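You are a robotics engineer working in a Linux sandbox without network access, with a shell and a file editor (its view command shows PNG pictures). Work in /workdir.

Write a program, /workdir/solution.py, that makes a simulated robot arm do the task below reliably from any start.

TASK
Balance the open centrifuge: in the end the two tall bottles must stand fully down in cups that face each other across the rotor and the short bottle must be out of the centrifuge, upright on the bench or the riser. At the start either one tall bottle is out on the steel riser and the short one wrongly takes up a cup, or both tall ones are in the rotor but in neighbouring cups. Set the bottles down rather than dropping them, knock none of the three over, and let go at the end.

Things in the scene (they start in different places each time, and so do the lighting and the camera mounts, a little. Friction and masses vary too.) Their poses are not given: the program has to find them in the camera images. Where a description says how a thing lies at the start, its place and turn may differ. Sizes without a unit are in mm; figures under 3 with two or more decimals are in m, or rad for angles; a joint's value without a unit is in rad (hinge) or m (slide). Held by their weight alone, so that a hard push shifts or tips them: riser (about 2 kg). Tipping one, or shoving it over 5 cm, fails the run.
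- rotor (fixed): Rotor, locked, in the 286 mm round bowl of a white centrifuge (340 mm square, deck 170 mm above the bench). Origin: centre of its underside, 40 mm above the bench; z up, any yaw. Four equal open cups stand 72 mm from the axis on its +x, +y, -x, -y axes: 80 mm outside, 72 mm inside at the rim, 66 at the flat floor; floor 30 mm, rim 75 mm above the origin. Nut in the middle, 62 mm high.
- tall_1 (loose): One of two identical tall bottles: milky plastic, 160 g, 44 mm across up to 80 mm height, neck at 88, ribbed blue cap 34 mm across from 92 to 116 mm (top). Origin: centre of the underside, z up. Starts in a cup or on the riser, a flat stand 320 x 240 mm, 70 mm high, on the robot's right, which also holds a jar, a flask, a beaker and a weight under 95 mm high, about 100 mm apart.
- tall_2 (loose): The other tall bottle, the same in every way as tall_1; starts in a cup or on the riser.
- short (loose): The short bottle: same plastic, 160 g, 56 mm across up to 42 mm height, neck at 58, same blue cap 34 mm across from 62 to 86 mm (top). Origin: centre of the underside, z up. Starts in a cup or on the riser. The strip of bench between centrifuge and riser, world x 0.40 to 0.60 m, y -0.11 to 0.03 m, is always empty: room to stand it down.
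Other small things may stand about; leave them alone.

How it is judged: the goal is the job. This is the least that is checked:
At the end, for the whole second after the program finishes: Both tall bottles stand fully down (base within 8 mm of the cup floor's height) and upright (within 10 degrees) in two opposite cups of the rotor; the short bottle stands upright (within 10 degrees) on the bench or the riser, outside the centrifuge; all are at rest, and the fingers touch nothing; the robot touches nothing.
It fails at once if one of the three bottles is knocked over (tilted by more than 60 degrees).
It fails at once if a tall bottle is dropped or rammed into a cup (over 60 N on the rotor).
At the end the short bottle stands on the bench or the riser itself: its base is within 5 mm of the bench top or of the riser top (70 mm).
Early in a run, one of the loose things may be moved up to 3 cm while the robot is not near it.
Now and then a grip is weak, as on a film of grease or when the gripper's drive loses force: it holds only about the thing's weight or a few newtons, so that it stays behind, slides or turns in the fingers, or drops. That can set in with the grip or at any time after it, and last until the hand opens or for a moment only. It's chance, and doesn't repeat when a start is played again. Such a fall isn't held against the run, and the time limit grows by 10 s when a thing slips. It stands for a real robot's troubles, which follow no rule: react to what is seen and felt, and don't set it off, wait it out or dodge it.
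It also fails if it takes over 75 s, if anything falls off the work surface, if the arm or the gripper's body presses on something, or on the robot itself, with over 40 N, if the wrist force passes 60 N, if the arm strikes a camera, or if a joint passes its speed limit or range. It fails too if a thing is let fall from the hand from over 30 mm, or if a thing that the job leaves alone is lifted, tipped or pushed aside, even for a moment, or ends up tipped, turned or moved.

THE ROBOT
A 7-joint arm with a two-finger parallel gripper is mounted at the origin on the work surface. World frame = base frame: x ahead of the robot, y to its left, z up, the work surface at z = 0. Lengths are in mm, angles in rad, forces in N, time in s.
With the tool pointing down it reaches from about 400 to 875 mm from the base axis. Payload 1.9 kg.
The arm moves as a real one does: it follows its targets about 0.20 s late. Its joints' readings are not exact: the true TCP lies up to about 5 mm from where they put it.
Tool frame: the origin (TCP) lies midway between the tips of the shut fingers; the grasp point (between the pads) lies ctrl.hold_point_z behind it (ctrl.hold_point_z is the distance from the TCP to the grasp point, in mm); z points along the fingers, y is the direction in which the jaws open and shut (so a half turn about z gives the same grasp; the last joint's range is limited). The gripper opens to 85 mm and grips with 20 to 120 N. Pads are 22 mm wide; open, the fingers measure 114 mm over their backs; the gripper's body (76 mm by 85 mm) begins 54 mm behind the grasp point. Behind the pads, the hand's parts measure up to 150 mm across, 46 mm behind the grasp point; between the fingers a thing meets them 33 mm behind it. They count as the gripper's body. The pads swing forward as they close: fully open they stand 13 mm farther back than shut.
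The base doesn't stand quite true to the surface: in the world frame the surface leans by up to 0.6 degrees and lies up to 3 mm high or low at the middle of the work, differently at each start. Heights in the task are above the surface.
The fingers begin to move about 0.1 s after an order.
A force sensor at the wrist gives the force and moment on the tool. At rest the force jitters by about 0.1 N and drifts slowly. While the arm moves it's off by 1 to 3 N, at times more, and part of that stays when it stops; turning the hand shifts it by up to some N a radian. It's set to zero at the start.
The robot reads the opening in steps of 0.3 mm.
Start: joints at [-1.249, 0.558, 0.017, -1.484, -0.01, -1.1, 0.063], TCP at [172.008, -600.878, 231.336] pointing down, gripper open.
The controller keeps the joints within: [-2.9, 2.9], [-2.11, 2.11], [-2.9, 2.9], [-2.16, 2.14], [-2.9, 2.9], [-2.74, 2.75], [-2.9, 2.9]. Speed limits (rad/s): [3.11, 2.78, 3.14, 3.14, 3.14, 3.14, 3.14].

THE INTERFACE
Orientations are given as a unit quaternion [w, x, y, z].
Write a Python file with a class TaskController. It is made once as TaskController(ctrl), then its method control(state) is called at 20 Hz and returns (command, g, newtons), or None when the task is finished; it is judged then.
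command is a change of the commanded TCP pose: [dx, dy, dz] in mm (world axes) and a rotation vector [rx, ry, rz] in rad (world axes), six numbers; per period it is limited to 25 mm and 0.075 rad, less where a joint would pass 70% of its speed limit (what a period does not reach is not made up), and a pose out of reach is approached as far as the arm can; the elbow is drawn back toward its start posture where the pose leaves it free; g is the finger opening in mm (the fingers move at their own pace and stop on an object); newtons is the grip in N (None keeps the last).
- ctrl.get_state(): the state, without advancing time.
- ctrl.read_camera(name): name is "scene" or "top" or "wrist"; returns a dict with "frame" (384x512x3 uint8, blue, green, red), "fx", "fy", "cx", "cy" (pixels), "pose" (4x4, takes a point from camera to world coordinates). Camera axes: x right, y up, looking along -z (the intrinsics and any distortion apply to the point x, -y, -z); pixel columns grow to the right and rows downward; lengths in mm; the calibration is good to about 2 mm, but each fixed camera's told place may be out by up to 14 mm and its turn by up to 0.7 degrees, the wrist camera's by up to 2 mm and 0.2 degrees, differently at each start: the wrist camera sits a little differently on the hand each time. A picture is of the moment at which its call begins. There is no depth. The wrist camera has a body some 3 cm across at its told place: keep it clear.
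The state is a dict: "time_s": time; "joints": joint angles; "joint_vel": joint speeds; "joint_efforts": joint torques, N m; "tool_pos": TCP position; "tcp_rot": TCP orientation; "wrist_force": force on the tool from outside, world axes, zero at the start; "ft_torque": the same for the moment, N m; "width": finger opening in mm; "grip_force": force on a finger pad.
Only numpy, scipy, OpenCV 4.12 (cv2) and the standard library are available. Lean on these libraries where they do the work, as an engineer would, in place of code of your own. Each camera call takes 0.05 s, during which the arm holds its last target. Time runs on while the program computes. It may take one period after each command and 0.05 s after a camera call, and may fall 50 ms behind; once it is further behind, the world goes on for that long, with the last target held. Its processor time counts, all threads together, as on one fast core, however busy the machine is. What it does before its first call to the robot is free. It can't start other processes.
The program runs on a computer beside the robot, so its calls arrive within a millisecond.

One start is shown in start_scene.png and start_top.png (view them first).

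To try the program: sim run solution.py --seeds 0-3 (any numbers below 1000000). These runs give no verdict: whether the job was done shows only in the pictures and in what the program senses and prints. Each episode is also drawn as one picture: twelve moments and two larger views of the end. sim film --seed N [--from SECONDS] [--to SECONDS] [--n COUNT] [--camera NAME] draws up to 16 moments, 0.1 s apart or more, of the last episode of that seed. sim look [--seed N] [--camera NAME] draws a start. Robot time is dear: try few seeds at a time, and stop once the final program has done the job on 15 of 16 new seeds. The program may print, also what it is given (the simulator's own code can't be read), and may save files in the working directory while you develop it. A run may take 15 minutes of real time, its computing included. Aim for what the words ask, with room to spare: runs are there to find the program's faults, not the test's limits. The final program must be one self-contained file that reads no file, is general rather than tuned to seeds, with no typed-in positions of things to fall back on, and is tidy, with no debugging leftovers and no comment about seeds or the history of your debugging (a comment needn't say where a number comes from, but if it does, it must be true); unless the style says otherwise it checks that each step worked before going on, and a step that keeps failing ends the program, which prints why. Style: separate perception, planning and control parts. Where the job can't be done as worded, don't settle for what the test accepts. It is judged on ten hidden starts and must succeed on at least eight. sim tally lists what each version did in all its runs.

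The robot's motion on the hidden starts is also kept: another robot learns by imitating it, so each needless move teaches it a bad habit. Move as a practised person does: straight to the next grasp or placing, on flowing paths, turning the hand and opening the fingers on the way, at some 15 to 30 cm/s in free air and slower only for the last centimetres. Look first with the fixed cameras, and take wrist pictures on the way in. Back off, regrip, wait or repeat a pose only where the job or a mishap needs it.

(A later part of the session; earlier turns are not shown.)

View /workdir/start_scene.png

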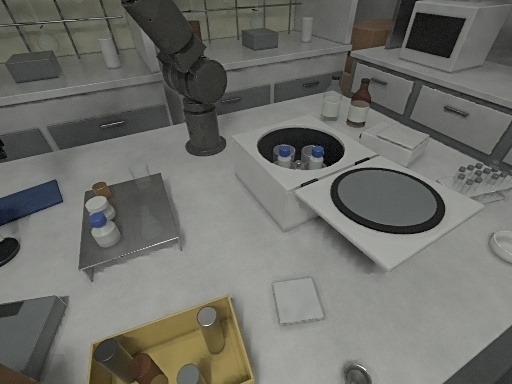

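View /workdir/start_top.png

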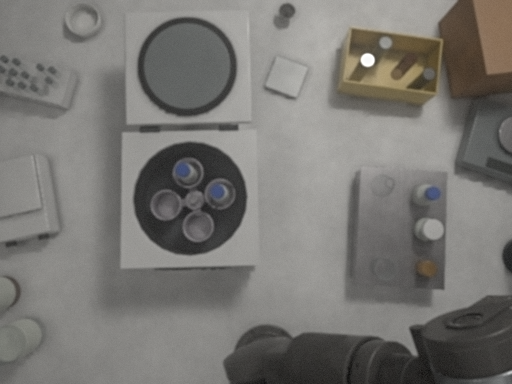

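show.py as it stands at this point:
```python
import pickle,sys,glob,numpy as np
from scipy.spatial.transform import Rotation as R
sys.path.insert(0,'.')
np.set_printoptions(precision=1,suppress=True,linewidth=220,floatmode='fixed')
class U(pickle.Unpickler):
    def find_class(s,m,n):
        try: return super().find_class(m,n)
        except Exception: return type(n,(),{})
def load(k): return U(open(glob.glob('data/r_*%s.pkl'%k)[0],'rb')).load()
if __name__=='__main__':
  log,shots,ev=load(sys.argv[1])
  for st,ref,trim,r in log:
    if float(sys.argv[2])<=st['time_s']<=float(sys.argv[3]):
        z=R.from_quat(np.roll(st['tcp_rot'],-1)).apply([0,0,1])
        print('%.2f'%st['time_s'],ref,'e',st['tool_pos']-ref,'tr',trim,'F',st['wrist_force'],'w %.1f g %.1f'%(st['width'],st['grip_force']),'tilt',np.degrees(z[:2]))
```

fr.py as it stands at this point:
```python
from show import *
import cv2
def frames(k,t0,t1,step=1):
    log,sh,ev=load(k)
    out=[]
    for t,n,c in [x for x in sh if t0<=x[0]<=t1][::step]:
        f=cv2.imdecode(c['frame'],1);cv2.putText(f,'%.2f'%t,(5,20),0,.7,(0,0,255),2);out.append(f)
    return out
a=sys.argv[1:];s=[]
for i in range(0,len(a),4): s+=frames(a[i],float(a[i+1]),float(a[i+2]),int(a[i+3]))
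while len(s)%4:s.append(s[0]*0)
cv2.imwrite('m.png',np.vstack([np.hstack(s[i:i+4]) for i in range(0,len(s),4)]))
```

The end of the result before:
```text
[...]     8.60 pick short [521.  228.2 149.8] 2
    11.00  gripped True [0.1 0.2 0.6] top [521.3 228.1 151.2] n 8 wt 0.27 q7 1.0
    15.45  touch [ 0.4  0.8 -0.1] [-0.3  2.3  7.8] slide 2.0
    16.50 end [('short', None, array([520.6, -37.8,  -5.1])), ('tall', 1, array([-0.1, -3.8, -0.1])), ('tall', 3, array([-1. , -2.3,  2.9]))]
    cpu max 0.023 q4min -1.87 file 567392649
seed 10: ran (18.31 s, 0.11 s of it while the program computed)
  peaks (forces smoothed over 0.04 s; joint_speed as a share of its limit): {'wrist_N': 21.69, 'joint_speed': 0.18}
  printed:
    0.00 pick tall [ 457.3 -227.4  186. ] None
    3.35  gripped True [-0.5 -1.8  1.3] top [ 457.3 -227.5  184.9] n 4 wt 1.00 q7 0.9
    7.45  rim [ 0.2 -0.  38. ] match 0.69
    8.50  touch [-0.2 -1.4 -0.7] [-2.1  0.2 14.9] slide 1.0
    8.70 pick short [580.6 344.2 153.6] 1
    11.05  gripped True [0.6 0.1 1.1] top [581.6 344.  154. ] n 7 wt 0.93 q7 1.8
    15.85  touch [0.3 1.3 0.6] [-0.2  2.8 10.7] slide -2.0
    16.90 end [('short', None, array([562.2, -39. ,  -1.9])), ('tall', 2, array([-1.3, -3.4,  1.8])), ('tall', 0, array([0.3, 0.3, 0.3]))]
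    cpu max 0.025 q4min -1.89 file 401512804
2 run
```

```bash
cd /workdir; python3 show.py 676068312 7.3 8.6; python3 show.py 676068312 13.6 15.7;  python3 fr.py 567392649 2.5 3.3 2 567392649 9.9 10.6 2; cat > sp.py <<'E'
from show import *
import cv2
ims=[]
for k in sys.argv[1:]:
    log=load(k)[0];t=np.array([l[0]['time_s'] for l in log]);p=np.array([l[0]['tool_pos'] for l in log]);v=np.linalg.norm(np.diff(p,axis=0),axis=1)/np.diff(t)
    im=np.full((340,1400,3),255,np.uint8)
    for y in(100,200,300):cv2.line(im,(0,330-y),(1400,330-y),(220,220,220))
    for x in range(28):cv2.line(im,(x*60,0),(x*60,340),(235,235,235))
    for a,c in((v,(0,0,255)),(p[1:,2],(255,0,0)),(np.array([l[0]['width'] for l in log])[1:],(0,150,0))):cv2.polylines(im,[np.c_[t[1:]*60,330-a].astype(np.int32)],False,c)
    ims.append(im)
cv2.imwrite('m2.png',np.vstack(ims))
E
python3 sp.py 676068312 187448332
```

View /workdir/m.png

View /workdir/m2.png

```text
7.30 [436.1 358.1 181.4] e [ 1.5  4.1 39.1] tr [ 0.1  0.2 -0.7] F [-0.7  0.6 -0.7] w 32.8 g 39.8 tilt [0.3 0.5]
7.40 [436.2 358.4 176.1] e [ 1.5  4.7 30.4] tr [ 0.1  0.2 -0.7] F [ 0.6  1.4 -1.4] w 32.8 g 39.8 tilt [0.2 0.5]
7.50 [436.2 358.7 172.3] e [ 1.0  3.2 22.3] tr [ 0.0  0.0 -0.8] F [ 0.5  1.1 -1.9] w 32.8 g 39.8 tilt [0.2 0.3]
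7.60 [436.2 358.8 170.7] e [ 0.6  1.5 14.8] tr [-0.0 -0.1 -0.9] F [ 0.2  0.4 -1.1] w 32.8 g 39.8 tilt [0.1 0.1]
7.65 [436.2 358.9 169.4] e [ 0.6  1.0 12.6] tr [-0.0 -0.1 -0.9] F [ 0.1  0.3 -1.3] w 32.8 g 39.8 tilt [0.1 0.1]
7.70 [436.2 359.0 168.3] e [ 0.5  0.7 10.7] tr [-0.0 -0.1 -0.9] F [-0.6  0.2 -1.8] w 32.8 g 39.8 tilt [0.1 0.0]
7.75 [436.3 359.0 167.4] e [0.6 0.3 8.9] tr [-0.0 -0.1 -0.9] F [-0.6  0.1 -1.8] w 32.8 g 39.8 tilt [ 0.1 -0.0]
7.80 [436.3 359.1 166.5] e [ 0.8 -0.2  7.4] tr [-0.0 -0.1 -0.9] F [-0.6  0.4 -1.9] w 32.8 g 39.8 tilt [ 0.1 -0.1]
7.85 [436.3 359.1 165.8] e [ 1.1 -0.6  6.3] tr [-0.0 -0.1 -0.9] F [-0.3  0.1 -1.5] w 32.8 g 39.8 tilt [ 0.2 -0.1]
7.90 [436.3 359.2 165.2] e [ 1.5 -1.1  5.3] tr [-0.0 -0.1 -0.9] F [-0.3  0.1 -1.2] w 32.8 g 39.8 tilt [ 0.2 -0.2]
7.95 [436.3 359.2 164.7] e [ 1.9 -1.4  4.7] tr [-0.0 -0.1 -0.9] F [ 0.0  0.2 -1.7] w 32.8 g 39.8 tilt [ 0.3 -0.3]
8.00 [436.3 359.3 164.1] e [ 1.6 -1.5  4.0] tr [-0.0 -0.1 -0.9] F [-0.0  0.9 -1.0] w 32.8 g 39.8 tilt [ 0.3 -0.3]
8.05 [436.3 359.3 163.6] e [ 1.0 -1.4  3.5] tr [-0.0 -0.1 -0.9] F [ 0.1 -0.4 -0.9] w 32.8 g 39.8 tilt [ 0.2 -0.3]
8.10 [436.3 359.3 163.0] e [ 0.4 -1.5  3.0] tr [-0.0 -0.1 -0.9] F [-0.2  0.1 -1.1] w 32.8 g 39.8 tilt [ 0.1 -0.3]
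8.15 [436.3 359.4 162.5] e [-0.0 -1.6  2.6] tr [-0.0 -0.1 -0.9] F [ 0.0  0.1 -1.2] w 32.8 g 39.8 tilt [ 0.1 -0.3]
8.20 [436.3 359.4 161.9] e [-0.5 -1.8  2.3] tr [-0.0 -0.1 -0.9] F [-0.1 -0.2 -1.0] w 32.8 g 39.8 tilt [ 0.0 -0.3]
8.25 [436.3 359.4 164.4] e [-0.3 -2.1 -0.5] tr [-0.0 -0.1 -0.9] F [ 1.1  1.3 29.5] w 32.8 g 42.8 tilt [ 0.1 -0.3]
8.30 [436.3 359.4 164.4] e [-0.2 -2.2 -0.6] tr [-0.0 -0.1 -0.9] F [ 0.7  2.3 38.5] w 32.8 g 43.6 tilt [ 0.1 -0.3]
8.35 [436.3 359.4 164.4] e [-0.3 -2.2 -0.5] tr [-0.0 -0.1 -0.9] F [ 1.7  2.9 37.9] w 32.8 g 43.6 tilt [ 0.2 -0.2]
8.40 [436.3 359.4 164.4] e [-1.4 -2.5 -1.3] tr [-0.0 -0.1 -0.9] F [0.7 1.2 0.2] w 38.7 g 0.0 tilt [ 0.0 -0.3]
8.45 [436.3 359.4 167.7] e [-2.1 -2.9 -5.4] tr [ 0.1  0.1 -0.8] F [-0.4 -0.1 -1.1] w 45.9 g 0.0 tilt [-0.1 -0.3]
8.55 [436.3 359.4 174.5] e [ -2.6  -3.1 -12.8] tr [ 0.3  0.3 -0.6] F [-0.5  0.4 -0.1] w 59.6 g 0.0 tilt [-0.1 -0.3]
13.60 [450.0 -41.0 198.2] e [ 5.4  3.2 55.8] tr [-0.2  0.7 -1.3] F [ 0.8  1.5 -0.8] w 32.8 g 40.1 tilt [ 0.7 -0.1]
13.70 [450.0 -41.0 180.2] e [ 5.2  1.8 58.2] tr [-0.2  0.7 -1.3] F [ 0.2  1.4 -2.7] w 32.8 g 40.1 tilt [ 0.6 -0.1]
13.80 [450.0 -41.0 162.2] e [ 5.2  1.1 58.9] tr [-0.2  0.7 -1.3] F [ 0.1  0.8 -2.1] w 32.8 g 40.1 tilt [ 0.6 -0.1]
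13.90 [450.0 -41.0 144.2] e [ 5.3  0.9 59.0] tr [-0.2  0.7 -1.3] F [ 0.7 -0.4 -2.2] w 32.8 g 40.1 tilt [ 0.5 -0.1]
14.00 [450.0 -41.0 126.2] e [ 5.4  0.7 59.1] tr [-0.2  0.7 -1.3] F [ 0.5 -0.4 -3.1] w 32.8 g 40.1 tilt [ 0.5 -0.1]
14.10 [450.0 -41.0 109.7] e [ 5.3 -0.2 57.7] tr [-0.2  0.7 -1.3] F [ 1.0 -0.1 -1.9] w 32.8 g 40.1 tilt [ 0.5 -0.1]
14.20 [450.0 -41.0  97.4] e [ 5.0 -1.9 52.1] tr [-0.2  0.7 -1.3] F [-0.5  0.7 -2.0] w 32.8 g 40.1 tilt [ 0.5 -0.2]
14.30 [450.0 -41.0  88.4] e [ 4.6 -3.6 43.6] tr [-0.2  0.7 -1.3] F [ 0.2 -0.2 -3.4] w 32.8 g 40.1 tilt [ 0.5 -0.3]
14.40 [450.0 -41.0  81.8] e [ 4.3 -3.7 34.0] tr [-0.2  0.7 -1.3] F [ 0.1  1.1 -1.0] w 32.8 g 40.1 tilt [ 0.4 -0.3]
14.50 [450.0 -41.0  77.0] e [ 4.0 -3.6 25.7] tr [-0.4  0.9 -1.4] F [ 1.2  0.0 -1.1] w 32.8 g 40.1 tilt [ 0.4 -0.4]
14.60 [450.0 -41.0  73.4] e [ 2.8 -2.7 18.8] tr [-0.5  1.0 -1.5] F [ 0.0 -0.4 -2.5] w 32.8 g 40.1 tilt [ 0.3 -0.3]
14.70 [450.0 -41.0  72.0] e [ 1.5 -1.3 12.3] tr [-0.6  1.0 -1.5] F [ 0.3  0.2 -2.7] w 32.8 g 40.1 tilt [ 0.2 -0.2]
14.75 [450.0 -41.0  70.9] e [ 1.1 -0.8 10.5] tr [-0.6  1.0 -1.5] F [-0.5  0.3 -2.4] w 32.8 g 40.1 tilt [ 0.1 -0.2]
14.80 [450.0 -41.0  69.8] e [ 0.8 -0.4  8.9] tr [-0.6  1.0 -1.5] F [-0.2  0.1 -1.6] w 32.8 g 40.1 tilt [ 0.1 -0.2]
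14.85 [450.0 -41.0  69.0] e [ 0.6 -0.2  7.4] tr [-0.6  1.0 -1.5] F [ 0.0  0.3 -1.9] w 32.8 g 40.1 tilt [ 0.1 -0.1]
14.90 [450.0 -41.0  68.2] e [0.3 0.0 6.0] tr [-0.6  1.0 -1.5] F [-0.4  0.2 -1.4] w 32.8 g 40.1 tilt [ 0.1 -0.1]
14.95 [450.0 -41.0  67.5] e [0.1 0.2 4.9] tr [-0.6  1.0 -1.5] F [-0.3  0.7 -2.0] w 32.8 g 40.1 tilt [ 0.1 -0.1]
15.00 [450.0 -41.0  67.0] e [-0.1  0.3  4.0] tr [-0.6  1.0 -1.5] F [-0.3  0.3 -1.2] w 32.8 g 40.1 tilt [ 0.0 -0.1]
15.05 [450.0 -41.0  66.4] e [-0.2  0.4  3.4] tr [-0.6  1.0 -1.5] F [-0.2  0.4 -1.2] w 32.8 g 40.1 tilt [ 0.0 -0.1]
15.10 [450.0 -41.0  65.9] e [-0.2  0.5  3.0] tr [-0.6  1.0 -1.5] F [-0.4  0.8 -1.5] w 32.8 g 40.1 tilt [ 0.0 -0.1]
15.15 [450.0 -41.0  65.3] e [-0.3  0.5  2.7] tr [-0.6  1.0 -1.5] F [-0.4  0.4 -1.5] w 32.8 g 40.1 tilt [ 0.0 -0.1]
15.20 [450.0 -41.0  64.8] e [-0.3  0.5  2.6] tr [-0.6  1.0 -1.5] F [ 0.1  0.5 -1.3] w 32.8 g 40.1 tilt [ 0.0 -0.1]
15.25 [450.0 -41.0  64.2] e [-0.3  0.6  2.5] tr [-0.6  1.0 -1.5] F [-0.0  0.3 -1.5] w 32.8 g 40.1 tilt [ 0.0 -0.1]
15.30 [450.0 -41.0  63.7] e [-0.3  0.6  2.4] tr [-0.6  1.0 -1.5] F [ 0.0  0.2 -1.6] w 32.8 g 40.1 tilt [ 0.0 -0.1]
15.35 [450.0 -41.0  63.1] e [-0.4  0.6  2.4] tr [-0.6  1.0 -1.5] F [-0.1  0.4 -1.7] w 32.8 g 40.1 tilt [ 0.0 -0.1]
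15.40 [450.0 -41.0  62.6] e [-0.4  0.6  2.3] tr [-0.6  1.0 -1.5] F [-0.1  0.2 -1.7] w 32.8 g 40.1 tilt [ 0.0 -0.1]
15.45 [450.0 -41.0  64.9] e [-0.3  0.7 -0.5] tr [-0.6  1.0 -1.5] F [-0.4  3.5 14.9] w 32.8 g 41.8 tilt [ 0.0 -0.1]
15.50 [450.0 -41.0  64.9] e [-0.3  0.7 -0.6] tr [-0.6  1.0 -1.5] F [-1.9  4.6 36.3] w 32.8 g 43.7 tilt [ 0.0 -0.1]
15.55 [450.0 -41.0  64.9] e [-0.3  0.7 -0.6] tr [-0.6  1.0 -1.5] F [-1.9  4.9 36.9] w 32.8 g 43.8 tilt [ 0.0 -0.1]
15.60 [450.0 -41.0  64.9] e [ 0.0  0.6 -0.9] tr [-0.6  1.0 -1.5] F [ 0.6 -0.2  0.6] w 38.4 g 0.0 tilt [ 0.1 -0.1]
15.65 [450.0 -41.0  68.2] e [ 0.0  0.6 -4.2] tr [-0.6  1.0 -1.5] F [ 0.1 -0.2  0.1] w 45.9 g 0.0 tilt [ 0.1 -0.1]
```

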